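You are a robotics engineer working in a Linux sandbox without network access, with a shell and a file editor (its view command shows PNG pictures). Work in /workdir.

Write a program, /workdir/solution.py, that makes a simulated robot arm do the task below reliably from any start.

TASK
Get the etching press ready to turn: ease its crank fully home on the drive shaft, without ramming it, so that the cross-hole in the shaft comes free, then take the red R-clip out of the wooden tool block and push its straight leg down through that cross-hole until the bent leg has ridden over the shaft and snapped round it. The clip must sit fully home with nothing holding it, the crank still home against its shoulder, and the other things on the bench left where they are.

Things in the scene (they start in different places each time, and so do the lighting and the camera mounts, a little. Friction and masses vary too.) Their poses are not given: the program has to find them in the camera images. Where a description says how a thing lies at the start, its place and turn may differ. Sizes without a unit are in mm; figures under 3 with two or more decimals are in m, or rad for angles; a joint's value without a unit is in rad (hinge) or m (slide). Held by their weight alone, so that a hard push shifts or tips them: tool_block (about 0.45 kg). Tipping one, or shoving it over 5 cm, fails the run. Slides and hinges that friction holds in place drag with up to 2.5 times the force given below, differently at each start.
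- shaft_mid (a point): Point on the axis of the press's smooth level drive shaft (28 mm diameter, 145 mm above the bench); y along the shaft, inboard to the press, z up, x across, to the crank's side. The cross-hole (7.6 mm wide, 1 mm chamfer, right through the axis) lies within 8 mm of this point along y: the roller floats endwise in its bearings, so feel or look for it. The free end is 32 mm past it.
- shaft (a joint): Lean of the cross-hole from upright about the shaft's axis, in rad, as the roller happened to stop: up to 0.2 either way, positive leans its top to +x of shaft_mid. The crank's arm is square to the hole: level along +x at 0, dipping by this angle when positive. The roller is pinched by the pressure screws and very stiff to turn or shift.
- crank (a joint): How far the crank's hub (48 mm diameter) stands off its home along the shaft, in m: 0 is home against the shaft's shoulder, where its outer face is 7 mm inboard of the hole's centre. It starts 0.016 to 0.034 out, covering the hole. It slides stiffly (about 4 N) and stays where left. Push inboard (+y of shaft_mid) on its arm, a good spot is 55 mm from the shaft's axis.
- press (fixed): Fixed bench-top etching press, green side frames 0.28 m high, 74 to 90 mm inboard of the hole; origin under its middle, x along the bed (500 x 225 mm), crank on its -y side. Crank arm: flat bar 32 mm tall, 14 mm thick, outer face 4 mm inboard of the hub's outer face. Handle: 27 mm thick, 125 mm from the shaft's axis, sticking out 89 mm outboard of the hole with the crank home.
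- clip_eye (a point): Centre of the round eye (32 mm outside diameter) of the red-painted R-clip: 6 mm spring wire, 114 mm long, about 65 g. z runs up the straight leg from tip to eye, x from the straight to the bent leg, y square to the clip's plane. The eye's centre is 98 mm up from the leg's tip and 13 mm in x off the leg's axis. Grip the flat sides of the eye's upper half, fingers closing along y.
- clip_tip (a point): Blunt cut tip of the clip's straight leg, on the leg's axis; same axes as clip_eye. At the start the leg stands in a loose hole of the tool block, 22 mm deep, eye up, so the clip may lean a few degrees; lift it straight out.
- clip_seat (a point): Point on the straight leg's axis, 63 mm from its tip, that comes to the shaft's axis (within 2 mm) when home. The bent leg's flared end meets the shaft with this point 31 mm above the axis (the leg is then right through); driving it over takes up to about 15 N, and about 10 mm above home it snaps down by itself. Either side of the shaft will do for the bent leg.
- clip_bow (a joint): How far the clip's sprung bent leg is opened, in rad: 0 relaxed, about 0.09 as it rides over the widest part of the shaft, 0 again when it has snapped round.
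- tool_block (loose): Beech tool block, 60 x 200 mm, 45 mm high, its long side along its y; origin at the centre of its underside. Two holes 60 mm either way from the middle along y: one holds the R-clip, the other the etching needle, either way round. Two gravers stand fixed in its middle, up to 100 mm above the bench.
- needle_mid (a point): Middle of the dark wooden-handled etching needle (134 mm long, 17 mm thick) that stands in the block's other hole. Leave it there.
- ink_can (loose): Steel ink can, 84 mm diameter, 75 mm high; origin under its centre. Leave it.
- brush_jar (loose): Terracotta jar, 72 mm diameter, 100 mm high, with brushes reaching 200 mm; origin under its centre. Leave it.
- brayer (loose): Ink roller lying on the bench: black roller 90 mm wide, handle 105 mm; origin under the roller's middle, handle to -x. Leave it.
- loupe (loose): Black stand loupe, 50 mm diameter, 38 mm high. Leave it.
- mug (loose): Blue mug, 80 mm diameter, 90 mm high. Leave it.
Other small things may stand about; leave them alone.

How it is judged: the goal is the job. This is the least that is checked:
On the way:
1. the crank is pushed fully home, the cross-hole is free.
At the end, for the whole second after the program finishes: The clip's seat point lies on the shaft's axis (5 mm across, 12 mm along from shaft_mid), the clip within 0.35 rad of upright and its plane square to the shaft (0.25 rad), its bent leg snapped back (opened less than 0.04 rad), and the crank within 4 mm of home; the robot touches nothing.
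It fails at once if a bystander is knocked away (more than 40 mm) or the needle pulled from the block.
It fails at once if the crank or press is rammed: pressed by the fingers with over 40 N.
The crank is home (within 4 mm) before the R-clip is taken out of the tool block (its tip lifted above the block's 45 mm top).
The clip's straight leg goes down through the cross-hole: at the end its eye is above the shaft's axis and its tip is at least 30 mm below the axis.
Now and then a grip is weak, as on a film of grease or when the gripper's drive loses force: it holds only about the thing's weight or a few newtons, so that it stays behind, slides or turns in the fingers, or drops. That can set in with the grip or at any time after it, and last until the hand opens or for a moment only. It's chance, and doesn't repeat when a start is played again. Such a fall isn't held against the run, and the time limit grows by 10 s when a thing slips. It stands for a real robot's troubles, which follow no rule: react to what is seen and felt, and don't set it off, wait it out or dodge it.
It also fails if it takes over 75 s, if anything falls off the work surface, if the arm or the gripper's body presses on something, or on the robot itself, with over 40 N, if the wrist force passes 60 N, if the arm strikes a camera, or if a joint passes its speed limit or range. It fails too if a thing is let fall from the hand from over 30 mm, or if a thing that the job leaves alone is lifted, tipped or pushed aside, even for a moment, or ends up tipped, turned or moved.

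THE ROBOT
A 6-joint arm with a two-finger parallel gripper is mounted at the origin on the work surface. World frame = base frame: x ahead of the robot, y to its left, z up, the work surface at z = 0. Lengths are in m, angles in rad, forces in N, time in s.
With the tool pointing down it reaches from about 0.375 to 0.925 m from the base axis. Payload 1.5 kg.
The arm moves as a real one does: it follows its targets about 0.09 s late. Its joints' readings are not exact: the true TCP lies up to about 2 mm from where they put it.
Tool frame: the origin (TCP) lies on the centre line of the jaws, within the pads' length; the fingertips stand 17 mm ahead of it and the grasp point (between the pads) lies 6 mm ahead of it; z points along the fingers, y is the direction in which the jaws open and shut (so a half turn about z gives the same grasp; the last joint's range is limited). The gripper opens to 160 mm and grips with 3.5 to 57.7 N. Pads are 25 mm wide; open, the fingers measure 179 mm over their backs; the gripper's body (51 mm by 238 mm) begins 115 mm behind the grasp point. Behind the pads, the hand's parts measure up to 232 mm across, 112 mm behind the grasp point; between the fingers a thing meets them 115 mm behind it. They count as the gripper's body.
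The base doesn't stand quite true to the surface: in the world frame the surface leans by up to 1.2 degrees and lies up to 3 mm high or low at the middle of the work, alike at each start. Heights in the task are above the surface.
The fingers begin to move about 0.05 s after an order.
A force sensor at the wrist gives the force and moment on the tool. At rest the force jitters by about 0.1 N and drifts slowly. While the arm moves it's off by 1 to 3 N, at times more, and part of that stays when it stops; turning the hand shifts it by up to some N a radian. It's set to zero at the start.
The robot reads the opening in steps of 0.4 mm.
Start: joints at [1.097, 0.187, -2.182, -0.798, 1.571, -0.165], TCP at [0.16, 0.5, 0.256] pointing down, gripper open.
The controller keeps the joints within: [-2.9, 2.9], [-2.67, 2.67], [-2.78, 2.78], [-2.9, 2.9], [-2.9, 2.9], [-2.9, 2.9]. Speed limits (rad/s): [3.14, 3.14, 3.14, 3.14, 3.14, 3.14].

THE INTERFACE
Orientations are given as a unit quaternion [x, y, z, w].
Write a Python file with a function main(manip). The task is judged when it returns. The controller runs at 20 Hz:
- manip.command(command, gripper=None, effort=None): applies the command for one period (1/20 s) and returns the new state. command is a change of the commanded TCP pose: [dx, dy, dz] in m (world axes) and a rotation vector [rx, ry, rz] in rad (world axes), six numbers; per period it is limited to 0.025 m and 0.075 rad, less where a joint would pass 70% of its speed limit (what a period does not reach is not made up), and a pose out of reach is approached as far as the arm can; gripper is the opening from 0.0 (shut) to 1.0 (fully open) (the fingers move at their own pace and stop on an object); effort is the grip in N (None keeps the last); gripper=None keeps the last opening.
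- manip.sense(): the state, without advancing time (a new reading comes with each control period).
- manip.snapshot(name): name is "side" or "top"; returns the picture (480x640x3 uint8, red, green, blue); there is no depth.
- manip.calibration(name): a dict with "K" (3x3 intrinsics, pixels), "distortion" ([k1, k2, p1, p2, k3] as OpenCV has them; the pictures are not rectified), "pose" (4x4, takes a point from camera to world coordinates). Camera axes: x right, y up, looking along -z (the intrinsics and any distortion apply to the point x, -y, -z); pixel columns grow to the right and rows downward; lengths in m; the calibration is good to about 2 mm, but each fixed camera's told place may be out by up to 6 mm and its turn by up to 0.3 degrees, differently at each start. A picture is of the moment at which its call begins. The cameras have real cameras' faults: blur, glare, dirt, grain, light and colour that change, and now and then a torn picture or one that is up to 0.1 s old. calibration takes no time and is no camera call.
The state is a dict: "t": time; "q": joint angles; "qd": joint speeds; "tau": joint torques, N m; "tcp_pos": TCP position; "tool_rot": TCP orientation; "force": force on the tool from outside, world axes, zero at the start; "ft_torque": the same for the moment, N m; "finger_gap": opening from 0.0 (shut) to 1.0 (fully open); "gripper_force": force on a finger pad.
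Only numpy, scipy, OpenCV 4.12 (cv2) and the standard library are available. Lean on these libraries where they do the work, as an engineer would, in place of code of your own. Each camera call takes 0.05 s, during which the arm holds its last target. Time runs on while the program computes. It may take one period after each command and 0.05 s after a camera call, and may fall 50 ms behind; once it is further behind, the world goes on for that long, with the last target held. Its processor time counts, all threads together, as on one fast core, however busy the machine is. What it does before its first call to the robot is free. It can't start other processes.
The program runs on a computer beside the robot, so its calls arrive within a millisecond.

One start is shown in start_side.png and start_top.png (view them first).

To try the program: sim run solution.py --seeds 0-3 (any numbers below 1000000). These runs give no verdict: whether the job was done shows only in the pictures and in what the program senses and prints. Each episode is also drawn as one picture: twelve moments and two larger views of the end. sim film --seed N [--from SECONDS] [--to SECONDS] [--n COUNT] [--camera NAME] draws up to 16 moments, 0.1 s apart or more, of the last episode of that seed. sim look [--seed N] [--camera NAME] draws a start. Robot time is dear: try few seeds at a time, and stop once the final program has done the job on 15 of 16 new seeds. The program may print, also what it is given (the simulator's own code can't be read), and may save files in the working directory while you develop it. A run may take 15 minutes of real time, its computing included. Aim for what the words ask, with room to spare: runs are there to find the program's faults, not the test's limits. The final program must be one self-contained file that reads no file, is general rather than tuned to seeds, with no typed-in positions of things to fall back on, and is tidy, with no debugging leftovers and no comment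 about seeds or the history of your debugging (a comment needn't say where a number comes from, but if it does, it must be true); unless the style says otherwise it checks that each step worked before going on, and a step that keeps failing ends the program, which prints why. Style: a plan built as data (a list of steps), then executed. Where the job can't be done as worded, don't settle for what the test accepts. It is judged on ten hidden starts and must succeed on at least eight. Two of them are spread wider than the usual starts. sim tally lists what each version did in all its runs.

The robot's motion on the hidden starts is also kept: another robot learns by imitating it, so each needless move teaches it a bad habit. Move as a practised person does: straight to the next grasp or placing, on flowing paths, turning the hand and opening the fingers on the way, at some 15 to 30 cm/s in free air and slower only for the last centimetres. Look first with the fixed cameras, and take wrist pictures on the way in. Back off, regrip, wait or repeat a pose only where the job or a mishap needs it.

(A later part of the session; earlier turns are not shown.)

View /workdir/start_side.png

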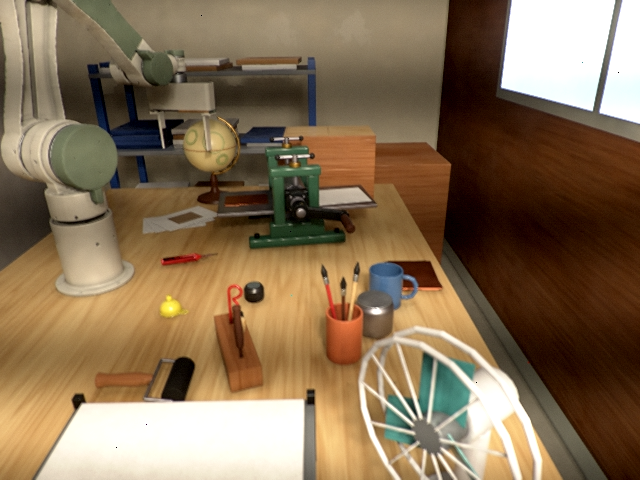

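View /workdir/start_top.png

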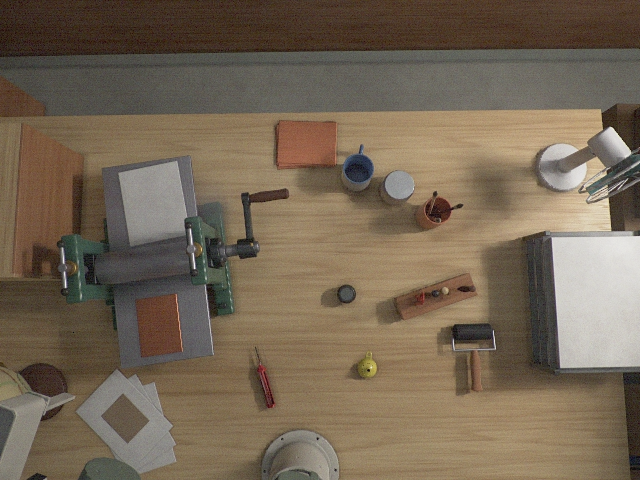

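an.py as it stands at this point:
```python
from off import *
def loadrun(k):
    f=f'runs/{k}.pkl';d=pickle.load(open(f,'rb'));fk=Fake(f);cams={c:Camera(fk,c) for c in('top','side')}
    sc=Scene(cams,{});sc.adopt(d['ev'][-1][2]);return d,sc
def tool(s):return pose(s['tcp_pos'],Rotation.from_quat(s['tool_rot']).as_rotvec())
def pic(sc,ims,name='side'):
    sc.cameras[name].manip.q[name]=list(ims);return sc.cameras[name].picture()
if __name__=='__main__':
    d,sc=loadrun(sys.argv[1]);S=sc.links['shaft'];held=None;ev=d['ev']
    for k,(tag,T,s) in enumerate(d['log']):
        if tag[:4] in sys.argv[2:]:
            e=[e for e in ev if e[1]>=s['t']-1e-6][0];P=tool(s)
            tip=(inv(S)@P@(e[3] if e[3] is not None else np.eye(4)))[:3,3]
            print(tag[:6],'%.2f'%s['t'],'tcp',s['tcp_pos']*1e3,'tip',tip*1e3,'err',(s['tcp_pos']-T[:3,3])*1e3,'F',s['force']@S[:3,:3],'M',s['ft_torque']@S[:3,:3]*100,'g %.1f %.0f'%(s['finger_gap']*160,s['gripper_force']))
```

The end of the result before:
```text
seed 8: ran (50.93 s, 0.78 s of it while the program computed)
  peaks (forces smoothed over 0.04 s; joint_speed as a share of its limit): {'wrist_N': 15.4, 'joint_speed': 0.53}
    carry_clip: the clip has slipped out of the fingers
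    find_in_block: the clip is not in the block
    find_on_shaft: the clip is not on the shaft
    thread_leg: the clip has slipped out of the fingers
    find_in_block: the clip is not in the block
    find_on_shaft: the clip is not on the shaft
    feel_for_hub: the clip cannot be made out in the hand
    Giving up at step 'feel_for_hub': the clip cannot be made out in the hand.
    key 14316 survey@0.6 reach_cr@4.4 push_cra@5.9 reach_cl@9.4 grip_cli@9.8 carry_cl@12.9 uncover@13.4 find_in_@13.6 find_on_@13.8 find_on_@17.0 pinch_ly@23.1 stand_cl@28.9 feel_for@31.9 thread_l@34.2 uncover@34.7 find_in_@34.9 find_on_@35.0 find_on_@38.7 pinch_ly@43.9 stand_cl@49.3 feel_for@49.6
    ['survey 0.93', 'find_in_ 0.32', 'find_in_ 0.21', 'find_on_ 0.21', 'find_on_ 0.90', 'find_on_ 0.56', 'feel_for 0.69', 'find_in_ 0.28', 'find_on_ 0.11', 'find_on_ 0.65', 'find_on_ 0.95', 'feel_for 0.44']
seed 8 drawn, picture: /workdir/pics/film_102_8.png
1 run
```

```bash
cd /workdir && sim film --seed 8 --from 22.5 --to 34.5 --n 16 --camera side; python3 an.py 14316 pinc stan feel thre | awk '$2>22.3 && $2<34.4' | cut -c1-200 | awk 'NR%3==0 || $2>32'
```

```text
picture: /workdir/pics/part_1_8.png
pinch_ 22.43 tcp [ 661.1 -132.8   19.1] tip [  40.3 -251.  -239.8] err [-0.5  0.2 -0.3] F [ 0.1  0.6 -0. ] M [ 1.3  1.9 -0.7] g 51.8 0
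pinch_ 22.58 tcp [ 661.2 -132.8   18.3] tip [  40.3 -251.  -240.7] err [-0.4  0.2 -0.3] F [-0.1  0.6  0.1] M [-0.2  1.8 -0.7] g 51.8 0
pinch_ 22.73 tcp [ 661.2 -132.8   17.3] tip [  40.3 -251.  -241.6] err [-0.5  0.2 -0.3] F [-0.2  0.5  0.2] M [ 0.7  2.5 -0.1] g 51.8 0
pinch_ 22.88 tcp [ 661.2 -132.8   17.3] tip [  40.4 -251.1 -241.7] err [-0.4  0.2 -1. ] F [-4.6  2.1  7. ] M [ 55.5 117.4   9.5] g 51.8 3
pinch_ 23.03 tcp [ 661.4 -132.8   17.3] tip [  40.6 -251.1 -241.6] err [-0.2  0.2 -0.9] F [ 0.1 -0.1  0.1] M [-1.  -1.6 -1.5] g 31.2 5
stand_ 23.18 tcp [ 661.2 -132.7   17.3] tip [  51.2 -266.4 -235.2] err [-0.4  0.2 -0.9] F [-0.1  0.5 -0.2] M [-1.2 -2.3 -0.6] g 31.2 5
stand_ 23.33 tcp [ 661.1 -132.7   18.1] tip [  51.  -266.3 -234.4] err [-0.3  0.2 -1.5] F [-0.2  0.4 -1. ] M [ 0.1 -0.3 -0.4] g 31.2 5
stand_ 23.48 tcp [ 659.6 -132.2   23.3] tip [  49.7 -265.7 -229.1] err [-0.3  0.6 -3.2] F [ 0.1  0.5 -1.4] M [ 0.2  0.1 -0.8] g 31.2 5
stand_ 23.63 tcp [ 657.9 -131.6   35.1] tip [  48.8 -265.  -217.3] err [ 0.5  0.9 -2.7] F [-0.3  0.4 -1. ] M [-0.3 -0.5 -0.2] g 31.2 5
stand_ 23.78 tcp [ 655.1 -131.5   47.2] tip [  46.7 -264.7 -205.1] err [ 1.   0.7 -2. ] F [ 0.8  0.5 -0.8] M [-0.1 -1.  -1.6] g 31.2 5
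stand_ 23.93 tcp [ 650.1 -131.3   57.7] tip [  42.  -264.1 -194.4] err [ 1.1  0.3 -2.2] F [ 0.2  0.5 -0.7] M [ 0.5 -1.  -0.5] g 31.2 5
stand_ 24.08 tcp [ 643.5 -130.9   67.5] tip [  35.9 -262.9 -184.3] err [ 0.9  0.2 -2.5] F [-0.5  0.1 -0.7] M [ 0.9  0.8 -0.9] g 31.2 5
stand_ 24.23 tcp [ 636.8 -130.4   77.3] tip [  29.7 -261.7 -174.3] err [ 1.4 -0.  -2. ] F [ 0.2  0.8 -0.8] M [ 0.1  0.1 -0.6] g 31.2 5
stand_ 24.38 tcp [ 627.7 -129.5   84.9] tip [  21.  -259.8 -166.3] err [ 1.5  0.  -1.9] F [-0.4  0.7 -0.7] M [ 1.1 -0.5 -0.6] g 31.2 5
stand_ 24.53 tcp [ 617.6 -128.6   91.3] tip [  11.3 -257.7 -159.5] err [ 1.4  0.  -2. ] F [-0.   0.5 -0.7] M [ 0.9  0.5 -1. ] g 31.2 5
stand_ 24.68 tcp [ 607.7 -127.8   97.3] tip [   1.9 -255.9 -153.1] err [ 1.9 -0.1 -1.3] F [ 0.2  0.4 -1.1] M [ 0.2 -0.5 -0.3] g 31.2 5
stand_ 24.83 tcp [ 596.4 -126.8  101.1] tip [  -9.  -253.7 -148.8] err [ 2.1 -0.1 -0.9] F [-0.3  0.5 -0.3] M [ 0.8  1.2 -0.7] g 31.2 5
stand_ 24.98 tcp [ 584.8 -125.8  103.6] tip [ -20.3 -251.3 -145.8] err [ 2.1 -0.2 -0.7] F [ 0.4  0.6 -0.5] M [ 0.2  1.3 -1.3] g 31.2 5
stand_ 25.13 tcp [ 573.1 -124.8  105. ] tip [ -31.8 -249.  -144. ] err [ 2.1 -0.2 -0.5] F [-0.   0.2 -0.8] M [ 0.9  1.5 -0.8] g 31.2 5
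stand_ 25.28 tcp [ 563.2 -123.8  105.3] tip [ -41.5 -246.9 -143.2] err [ 0.7  0.  -0.6] F [-0.   0.6 -0.5] M [ 2.   5.9 -1.1] g 31.2 5
stand_ 25.43 tcp [ 559.9 -123.5  105.7] tip [ -44.7 -246.3 -142.7] err [-0.2  0.1 -0.4] F [-0.2  0.5 -0.8] M [ 1.   3.5 -0.9] g 31.2 5
stand_ 25.58 tcp [ 560.  -123.6  105.8] tip [ -44.6 -246.3 -142.6] err [-0.1  0.  -0.3] F [-0.   0.6 -0.8] M [ 0.8  0.1 -0.8] g 29.7 55
stand_ 25.73 tcp [ 559.9 -123.6  105.8] tip [ -44.6 -246.3 -142.6] err [-0.1  0.  -0.3] F [-0.2  0.4 -0.6] M [ 0.3  0.2 -0. ] g 29.7 55
stand_ 25.88 tcp [ 559.6 -123.5  106.8] tip [ -45.  -246.2 -141.6] err [-0.5  0.1 -1.8] F [ 0.1  0.3 -1.1] M [-0.5 -1.6 -0.1] g 29.7 55
stand_ 26.03 tcp [ 557.6 -122.7  115.1] tip [ -47.1 -245.  -133.2] err [-2.5  0.9 -6.5] F [ 0.4  0.7 -2.2] M [ 2.   3.1 -0.3] g 29.7 55
stand_ 26.18 tcp [ 557.6 -122.7  140.5] tip [ -46.  -245.1 -107.8] err [ -2.5   0.9 -10.1] F [-0.   0.6 -1.5] M [-0.3 -0.7 -0.5] g 29.7 55
stand_ 26.33 tcp [ 558.1 -122.9  179.4] tip [ -43.7 -245.7  -69. ] err [ -2.    0.7 -10.7] F [-0.1  1.1 -1.2] M [-0.2 -1.  -0.5] g 29.7 55
stand_ 26.48 tcp [ 558.4 -122.9  222.3] tip [ -41.4 -246.2  -26.2] err [-1.7  0.7 -9.8] F [ 0.2  0.8 -0.8] M [-0.5  0.3 -0.7] g 29.7 55
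stand_ 26.63 tcp [ 558.1 -122.8  264.1] tip [ -39.9 -246.3   15.6] err [-2.   0.3 -9.3] F [ 0.   0.6 -0.8] M [ 0.4  0.4 -0.2] g 29.7 55
stand_ 26.78 tcp [ 558.6 -120.7  301.9] tip [ -37.6 -244.6   53.4] err [-1.9 -2.3 -6.2] F [-0.2  0.9  0.2] M [-4.2  2.1 -0.3] g 29.7 55
stand_ 26.93 tcp [ 559.9 -109.5  326.7] tip [ -34.6 -233.5   78.1] err [-1.7 -5.3 -1.6] F [-0.8  0.2  0.7] M [-6.6  2.3  0.8] g 29.7 55
stand_ 27.08 tcp [561.1 -87.8 334.6] tip [ -32.1 -211.2   86. ] err [-2.5 -6.8  0.1] F [-0.1 -0.6 -0.2] M [-4.1  2.4  0.1] g 29.7 55
stand_ 27.23 tcp [563.1 -61.  335.4] tip [ -28.7 -183.6   86.8] err [-2.7 -7.1  0.4] F [ 0.1  0.4 -0.5] M [-1.   1.9 -0.2] g 29.7 55
stand_ 27.38 tcp [565.  -33.6 334.6] tip [ -25.2 -155.    85.9] err [-3.1 -6.9 -0.4] F [ 0.6  0.5 -1. ] M [-0.3  2.1 -0. ] g 29.7 55
stand_ 27.53 tcp [567.4  -6.4 335.5] tip [ -20.5 -126.7   86.7] err [-3.  -7.   0.5] F [ 0.1  0.9 -0.8] M [-0.8  1.9 -0.5] g 29.7 55
stand_ 27.68 tcp [568.8  21.1 334.5] tip [-17.  -97.7  85.7] err [-3.9 -6.8 -0.5] F [-0.   1.  -0.5] M [ 0.1  5.1 -0.5] g 29.7 55
stand_ 27.83 tcp [571.2  48.2 334.6] tip [-11.8 -69.2  85.7] err [-3.7 -6.8 -0.3] F [ 0.8  1.1 -0.8] M [-0.   3.8 -0.1] g 29.7 55
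stand_ 27.98 tcp [573.5  73.7 333.8] tip [ -6.7 -42.4  84.9] err [-3.4 -5.8  0.5] F [ 0.1  0.9 -0.1] M [ 3.3  3.9 -1. ] g 29.7 55
stand_ 28.13 tcp [575.6  92.6 329.6] tip [ -2.4 -22.6  80.6] err [-2.7 -3.1  2.4] F [-0.2  1.5 -0.6] M [ 7.4  6.3 -1. ] g 29.7 55
stand_ 28.28 tcp [577.  100.9 320. ] tip [ -0.2 -13.9  70.9] err [-1.8 -1.   4.4] F [ 0.   1.1 -0.7] M [ 4.9  6.  -1.2] g 29.7 55
stand_ 28.43 tcp [577.4 102.2 304.7] tip [ -0.5 -12.5  55.6] err [-1.4 -0.5  3.3] F [ 0.4  1.  -1.2] M [0.3 5.  0. ] g 29.7 55
stand_ 28.58 tcp [577.6 102.2 290.6] tip [ -1.1 -12.4  41.6] err [-1.2 -0.5  1.1] F [ 0.5  0.6 -1.5] M [-0.2  5.4  0.4] g 29.7 55
stand_ 28.73 tcp [578.  102.5 282.9] tip [ -1.  -12.1  33.8] err [-0.8 -0.2 -0.1] F [ 0.2  0.5 -1.3] M [-0.   5.5  0.3] g 29.7 55
stand_ 28.88 tcp [578.5 102.8 281.1] tip [ -0.3 -11.9  31.9] err [-0.4  0.1 -0.2] F [ 0.4  0.6 -0.9] M [0.5 5.5 0.2] g 29.7 55
feel_f 29.18 tcp [578.6 102.9 281.1] tip [ -3.6 -10.9  36.7] err [-0.3  0.2 -0.1] F [ 0.4  0.8 -0.7] M [-0.6  5.8 -0.4] g 29.7 55
feel_f 29.33 tcp [578.8 102.9 280.7] tip [ -3.  -11.   36.3] err [0.1 0.2 0.6] F [ 0.5  0.7 -0.8] M [-0.9  5.4 -0.3] g 29.7 55
feel_f 29.48 tcp [578.5 103.1 277. ] tip [ -1.6 -10.8  32.4] err [0.6 0.6 2.2] F [ 0.6  0.5 -0.4] M [-0.2  6.6  0.3] g 29.7 55
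feel_f 29.63 tcp [576.2 103.5 268.5] tip [ -1.8 -10.   23.6] err [-0.7  1.1  0.9] F [ 0.3  0.8 -1.1] M [ 0.8 13.8 -0.7] g 29.7 55
feel_f 29.78 tcp [574.7 103.4 262.9] tip [-2.2 -9.9 18. ] err [-1.7  1.1 -1.5] F [-0.   0.7 -1.2] M [ 0.3 17.9  0. ] g 29.7 55
feel_f 29.93 tcp [576.1 103.  263.8] tip [ -0.1 -10.5  18.8] err [-0.2  0.7 -0.2] F [ 0.4  0.7 -0.2] M [-0.5 13.2 -0.1] g 29.7 55
feel_f 30.08 tcp [576.1 102.8 263.8] tip [ -0.2 -10.7  18.7] err [-0.2 -0.1 -0.3] F [ 0.2  0.7 -0.7] M [-0.2 15.1  0.4] g 29.7 55
feel_f 30.23 tcp [575.9 103.6 263.7] tip [-0.3 -9.8 18.6] err [-0.2 -1.1 -0.4] F [ 0.2  0.5 -0.8] M [-0.3 16.6  0.5] g 29.7 55
feel_f 30.38 tcp [575.5 105.9 263.7] tip [-0.5 -7.5 18.6] err [-0.4 -0.6 -0.4] F [ 0.2  0.7 -0.8] M [-0.4 16.5 -0.3] g 29.7 55
feel_f 30.53 tcp [575.1 107.9 263.5] tip [-0.7 -5.4 18.4] err [-0.6 -0.4 -0.6] F [ 0.3  0.7 -1. ] M [-0.1 15.8  0.6] g 29.7 55
feel_f 30.68 tcp [574.9 109.8 263.4] tip [-0.6 -3.5 18.4] err [-0.6 -0.2 -0.6] F [ 0.4  0.8 -0.9] M [-0.1 15.6  0.1] g 29.7 55
feel_f 30.83 tcp [574.9 111.6 263.6] tip [-0.4 -1.7 18.6] err [-0.4 -0.2 -0.4] F [ 0.3  0.7 -1. ] M [-0.5 15.6  0.1] g 29.7 55
feel_f 30.98 tcp [574.7 113.4 263.6] tip [-0.3  0.1 18.6] err [-0.3 -0.2 -0.4] F [ 0.4  0.6 -0.9] M [-0.8 15.6  0.1] g 29.7 55
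feel_f 31.13 tcp [574.6 115.1 263.6] tip [-0.3  1.8 18.6] err [-0.3 -0.3 -0.4] F [ 0.4  0.4 -0.8] M [-5.7 14.6 -0.5] g 29.7 55
feel_f 31.28 tcp [574.3 116.8 263.6] tip [-0.3  3.4 18.6] err [-0.3 -0.4 -0.4] F [ 0.3  0.2 -0.6] M [-11.5  15.1  -0.3] g 29.7 55
feel_f 31.43 tcp [574.1 118.4 263.6] tip [-0.3  5.1 18.6] err [-0.4  0.  -0.4] F [ 0.4  0.2 -0.7] M [-14.4  13.6  -0.7] g 29.7 55
feel_f 31.58 tcp [574.1 118.3 263.5] tip [-0.4  4.9 18.6] err [-0.5  0.6 -0.4] F [ 0.6  0.2 -0.8] M [-13.6  12.7  -0.6] g 29.7 55
feel_f 31.73 tcp [574.2 117.2 263.5] tip [-0.5  3.4 18.5] err [-0.7  1.7 -0.5] F [ 0.4  0.6 -0.8] M [-4.  16.6 -0.3] g 29.7 55
feel_f 31.88 tcp [574.4 115.3 263.5] tip [-0.5  1.2 18.5] err [-0.5  1.  -0.5] F [ 0.3  0.5 -0.9] M [-0.5 15.8  0.1] g 29.7 55
thread 32.03 tcp [575.2 114.5 263.3] tip [ 0.4  0.3 18.3] err [-0.1  0.8  0.7] F [ 0.6  0.7 -0.3] M [ 1.3 13.2  0.4] g 29.7 55
thread 32.08 tcp [575.3 114.1 262.5] tip [ 0.4 -0.2 17.5] err [-0.1  0.5  0.6] F [ 0.5  0.4 -0.6] M [-0.5 14.   0.2] g 29.7 55
thread 32.13 tcp [575.1 113.9 261.4] tip [-0.  -0.3 16.4] err [-0.3  0.4  0. ] F [ 0.2  0.6 -1. ] M [ 0.6 13.9 -0. ] g 29.7 55
thread 32.18 tcp [574.9 113.8 260.6] tip [-0.3 -0.4 15.6] err [-0.4  0.2 -0.2] F [ 0.3  0.7 -0.6] M [ 0.2 14.8 -0.3] g 29.7 55
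thread 32.23 tcp [575.  113.7 260.1] tip [-0.1 -0.6 15.1] err [-0.3  0.   0.1] F [0.3 0.3 0.3] M [-8.3 17.  -0.2] g 29.7 55
thread 32.28 tcp [575.3 113.5 259.7] tip [ 0.1 -0.9 14.7] err [-0.1 -0.3  0.3] F [ 0.  -0.2  1. ] M [-17.5  19.9   0.4] g 29.7 55
thread 32.33 tcp [575.5 113.2 259.3] tip [ 0.3 -1.2 14.3] err [ 0.  -0.7  0.1] F [ 0.3 -0.6  1.5] M [-28.9  19.2   0. ] g 29.7 55
thread 32.38 tcp [575.6 113.2 259.2] tip [ 0.4 -1.3 14.1] err [ 0.1 -1.  -0. ] F [-0.  -0.7  1.8] M [-31.8  23.8   1.2] g 29.7 55
thread 32.43 tcp [575.6 113.2 259.1] tip [ 0.4 -1.3 14. ] err [ 0.1 -1.5 -0.1] F [-0.  -1.   1.9] M [-33.9  21.3   0.2] g 29.7 55
thread 32.48 tcp [575.6 113.4 259.1] tip [ 0.4 -1.2 14.1] err [ 0.2 -1.9 -0.1] F [-0.1 -1.2  2.2] M [-45.3  22.4  -1. ] g 29.7 55
thread 32.53 tcp [575.6 113.8 259.3] tip [ 0.5 -0.7 14.2] err [ 0.5 -1.9  0.1] F [-0.  -1.5  2.6] M [-53.2  24.2  -0.2] g 29.7 55
thread 32.58 tcp [575.6 114.3 259.4] tip [ 0.6 -0.3 14.4] err [ 0.9 -1.9  0.2] F [ 0.3 -1.9  3.5] M [-67.3  17.9  -0.3] g 29.7 55
thread 32.63 tcp [575.4 114.6 259.6] tip [ 0.6 -0.  14.5] err [ 1.2 -1.7  0.2] F [ 0.7 -2.5  4.1] M [-79.1  -2.9  -4.6] g 29.7 55
thread 32.68 tcp [575.1 115.  259.8] tip [ 0.4  0.4 14.8] err [ 1.3 -1.3  0.2] F [ 1.6 -2.5  4.2] M [-79.5 -29.   -8.9] g 29.7 55
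thread 32.73 tcp [574.7 115.5 260.2] tip [ 0.1  1.1 15.2] err [ 1.3 -0.5  0.3] F [ 2.4 -2.2  3.8] M [-68.7 -55.3 -12. ] g 29.7 55
thread 32.78 tcp [574.3 115.8 260.5] tip [-0.3  1.5 15.5] err [1.1 0.2 0.4] F [ 2.9 -2.   2.9] M [-57.2 -67.9 -15. ] g 29.7 55
thread 32.83 tcp [573.8 115.9 260.7] tip [-0.7  1.7 15.7] err [0.6 1.  0.3] F [ 2.6 -1.7  2.8] M [-55.1 -65.7 -14.5] g 29.7 55
thread 32.88 tcp [573.5 115.7 260.7] tip [-1.2  1.7 15.8] err [0.  1.6 0.2] F [ 2.6 -1.4  2.6] M [-48.8 -58.  -12.2] g 29.7 55
thread 32.93 tcp [573.3 115.1 260.5] tip [-1.6  1.  15.5] err [-0.7  1.7 -0.3] F [ 2.4 -1.3  2.4] M [-47.  -53.5 -12. ] g 29.7 55
thread 32.98 tcp [573.1 114.2 260. ] tip [-2.1  0.2 15.1] err [-1.6  1.5 -0.9] F [ 1.9 -1.4  2. ] M [-44.3 -42.5 -10.3] g 29.7 55
thread 33.03 tcp [573.2 113.8 259.8] tip [-2.2 -0.1 14.8] err [-2.3  1.4 -1.3] F [ 0.9 -0.6  1.6] M [-32.   -7.9  -4.6] g 29.7 55
thread 33.08 tcp [573.7 113.5 259.6] tip [-1.8 -0.5 14.7] err [-2.6  1.1 -1.5] F [-0.2 -0.5  1.6] M [-29.3  31.4   1.5] g 29.7 55
thread 33.13 tcp [574.4 113.3 259.4] tip [-1.2 -0.8 14.4] err [-2.7  0.6 -1.8] F [-0.8 -0.7  1.5] M [-34.4  43.6   3. ] g 29.7 55
thread 33.18 tcp [575.5 113.6 259.5] tip [-0.1 -0.5 14.5] err [-2.4  0.5 -1.6] F [ 0.  -0.1  1. ] M [-21.3  32.5   2.5] g 29.7 55
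thread 33.23 tcp [576.6 113.9 259.7] tip [ 1.1 -0.3 14.6] err [-1.9  0.  -1.5] F [0.2 0.3 0.3] M [-10.8  21.8   1.7] g 29.7 55
thread 33.28 tcp [577.4 114.1 259.8] tip [ 2.  -0.2 14.7] err [-1.3 -0.4 -1.4] F [ 0.3  0.1 -0. ] M [-11.4  16.8   0.7] g 29.7 55
thread 33.33 tcp [577.8 114.5 259.8] tip [ 2.4  0.1 14.7] err [-0.8 -0.6 -1.1] F [0.5 0.1 0.4] M [-16.6  13.9  -0. ] g 29.7 55
thread 33.38 tcp [577.7 114.9 259.9] tip [ 2.4  0.4 14.8] err [-0.3 -0.8 -0.9] F [ 0.5 -0.3  0.8] M [-27.6   7.6  -1.5] g 29.7 55
thread 33.43 tcp [577.7 115.4 260.1] tip [ 2.6  0.8 15. ] err [ 0.5 -0.8 -0.5] F [ 0.5 -0.5  1.6] M [-34.3  10.   -0.7] g 29.7 55
thread 33.48 tcp [577.3 115.8 260.1] tip [ 2.3  1.3 15. ] err [ 1.  -0.7 -0.3] F [ 0.9 -1.1  2.3] M [-32.5  12.3  -0.5] g 29.7 55
thread 33.53 tcp [575.7 116.9 259.3] tip [ 0.7  2.7 14.3] err [ 0.2  0.1 -1.1] F [ 0.2  0.6 -0. ] M [ 1.3 22.7  1.2] g 29.7 9
thread 33.58 tcp [574.  117.3 258.4] tip [-1.3  3.3 13.5] err [-0.7  0.6 -2. ] F [ 0.5  0.7 -1.3] M [ 0.2 10.3 -1.9] g 26.3 55
thread 33.63 tcp [573.2 117.2 258.5] tip [-2.   3.3 13.7] err [-0.8  0.9 -1.7] F [ 0.3  0.4 -0.7] M [ 1.1 12.4 -1.1] g 26.3 54
thread 33.68 tcp [573.  117.2 258.9] tip [-1.9  3.3 14. ] err [-0.7  1.6 -0.5] F [ 0.3  0.8 -0. ] M [ 3.3 12.4 -0. ] g 25.9 53
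thread 33.73 tcp [573.  117.1 258.7] tip [-1.9  3.2 13.8] err [-0.8  2.  -0. ] F [ 0.6  1.  -0.3] M [10.   6.8 -0.5] g 25.9 53
thread 33.78 tcp [572.8 116.3 258.4] tip [-2.1  2.4 13.5] err [-0.8  1.9 -0.1] F [ 0.3  0.9 -0.6] M [ 9.1 10.6 -1.2] g 25.9 53
thread 33.83 tcp [573.  115.6 258.3] tip [-2.   1.7 13.4] err [-0.6  1.9  0.4] F [ 0.6  1.1 -0.4] M [12.9  9.  -0.6] g 25.9 52
thread 33.88 tcp [573.1 114.7 258. ] tip [-1.9  0.8 13.1] err [-0.4  1.6  0.7] F [ 0.8  0.8 -0.3] M [13.   7.  -0.4] g 25.9 52
thread 33.93 tcp [573.1 114.  257.4] tip [-2.   0.1 12.4] err [-0.2  1.1  0.6] F [ 0.8  0.7 -0.2] M [11.3  0.7 -1.6] g 25.9 52
thread 33.98 tcp [573.1 113.5 256.7] tip [-2.2 -0.4 11.7] err [-0.2  0.7  0.4] F [1.2 0.7 0. ] M [10.2 -4.5 -3.5] g 25.5 52
thread 34.03 tcp [573.  113.3 256.1] tip [-2.3 -0.6 11.1] err [-0.1  0.4  0.4] F [ 1.   0.7 -0. ] M [  9.8 -10.   -2.8] g 25.5 52
thread 34.08 tcp [572.6 113.3 255.4] tip [-2.7 -0.6 10.5] err [-0.3  0.3 -0.1] F [ 1.1  0.8 -0.4] M [  9.1 -14.6  -3.2] g 24.8 54
thread 34.13 tcp [572.2 113.  254.8] tip [-3.4 -0.9  9.9] err [-0.6  0.1 -0.6] F [ 0.3 -0.4  0.1] M [-8.8 16.7 -0.7] g 11.1 0
thread 34.18 tcp [572.2 112.7 254.5] tip [-3.4 -1.3  9.6] err [-0.6 -0.2 -0.2] F [ 0.3 -0.8 -0.5] M [-13.1  14.1  -2.3] g 3.8 14
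thread 34.23 tcp [572.1 112.9 254. ] tip [-3.5 -1.1  9.2] err [-0.7 -0.  -0.5] F [ 0.2  0.3 -0.8] M [-7.3 17.6 -0.3] g 1.9 44
```

View /workdir/pics/part_1_8.png

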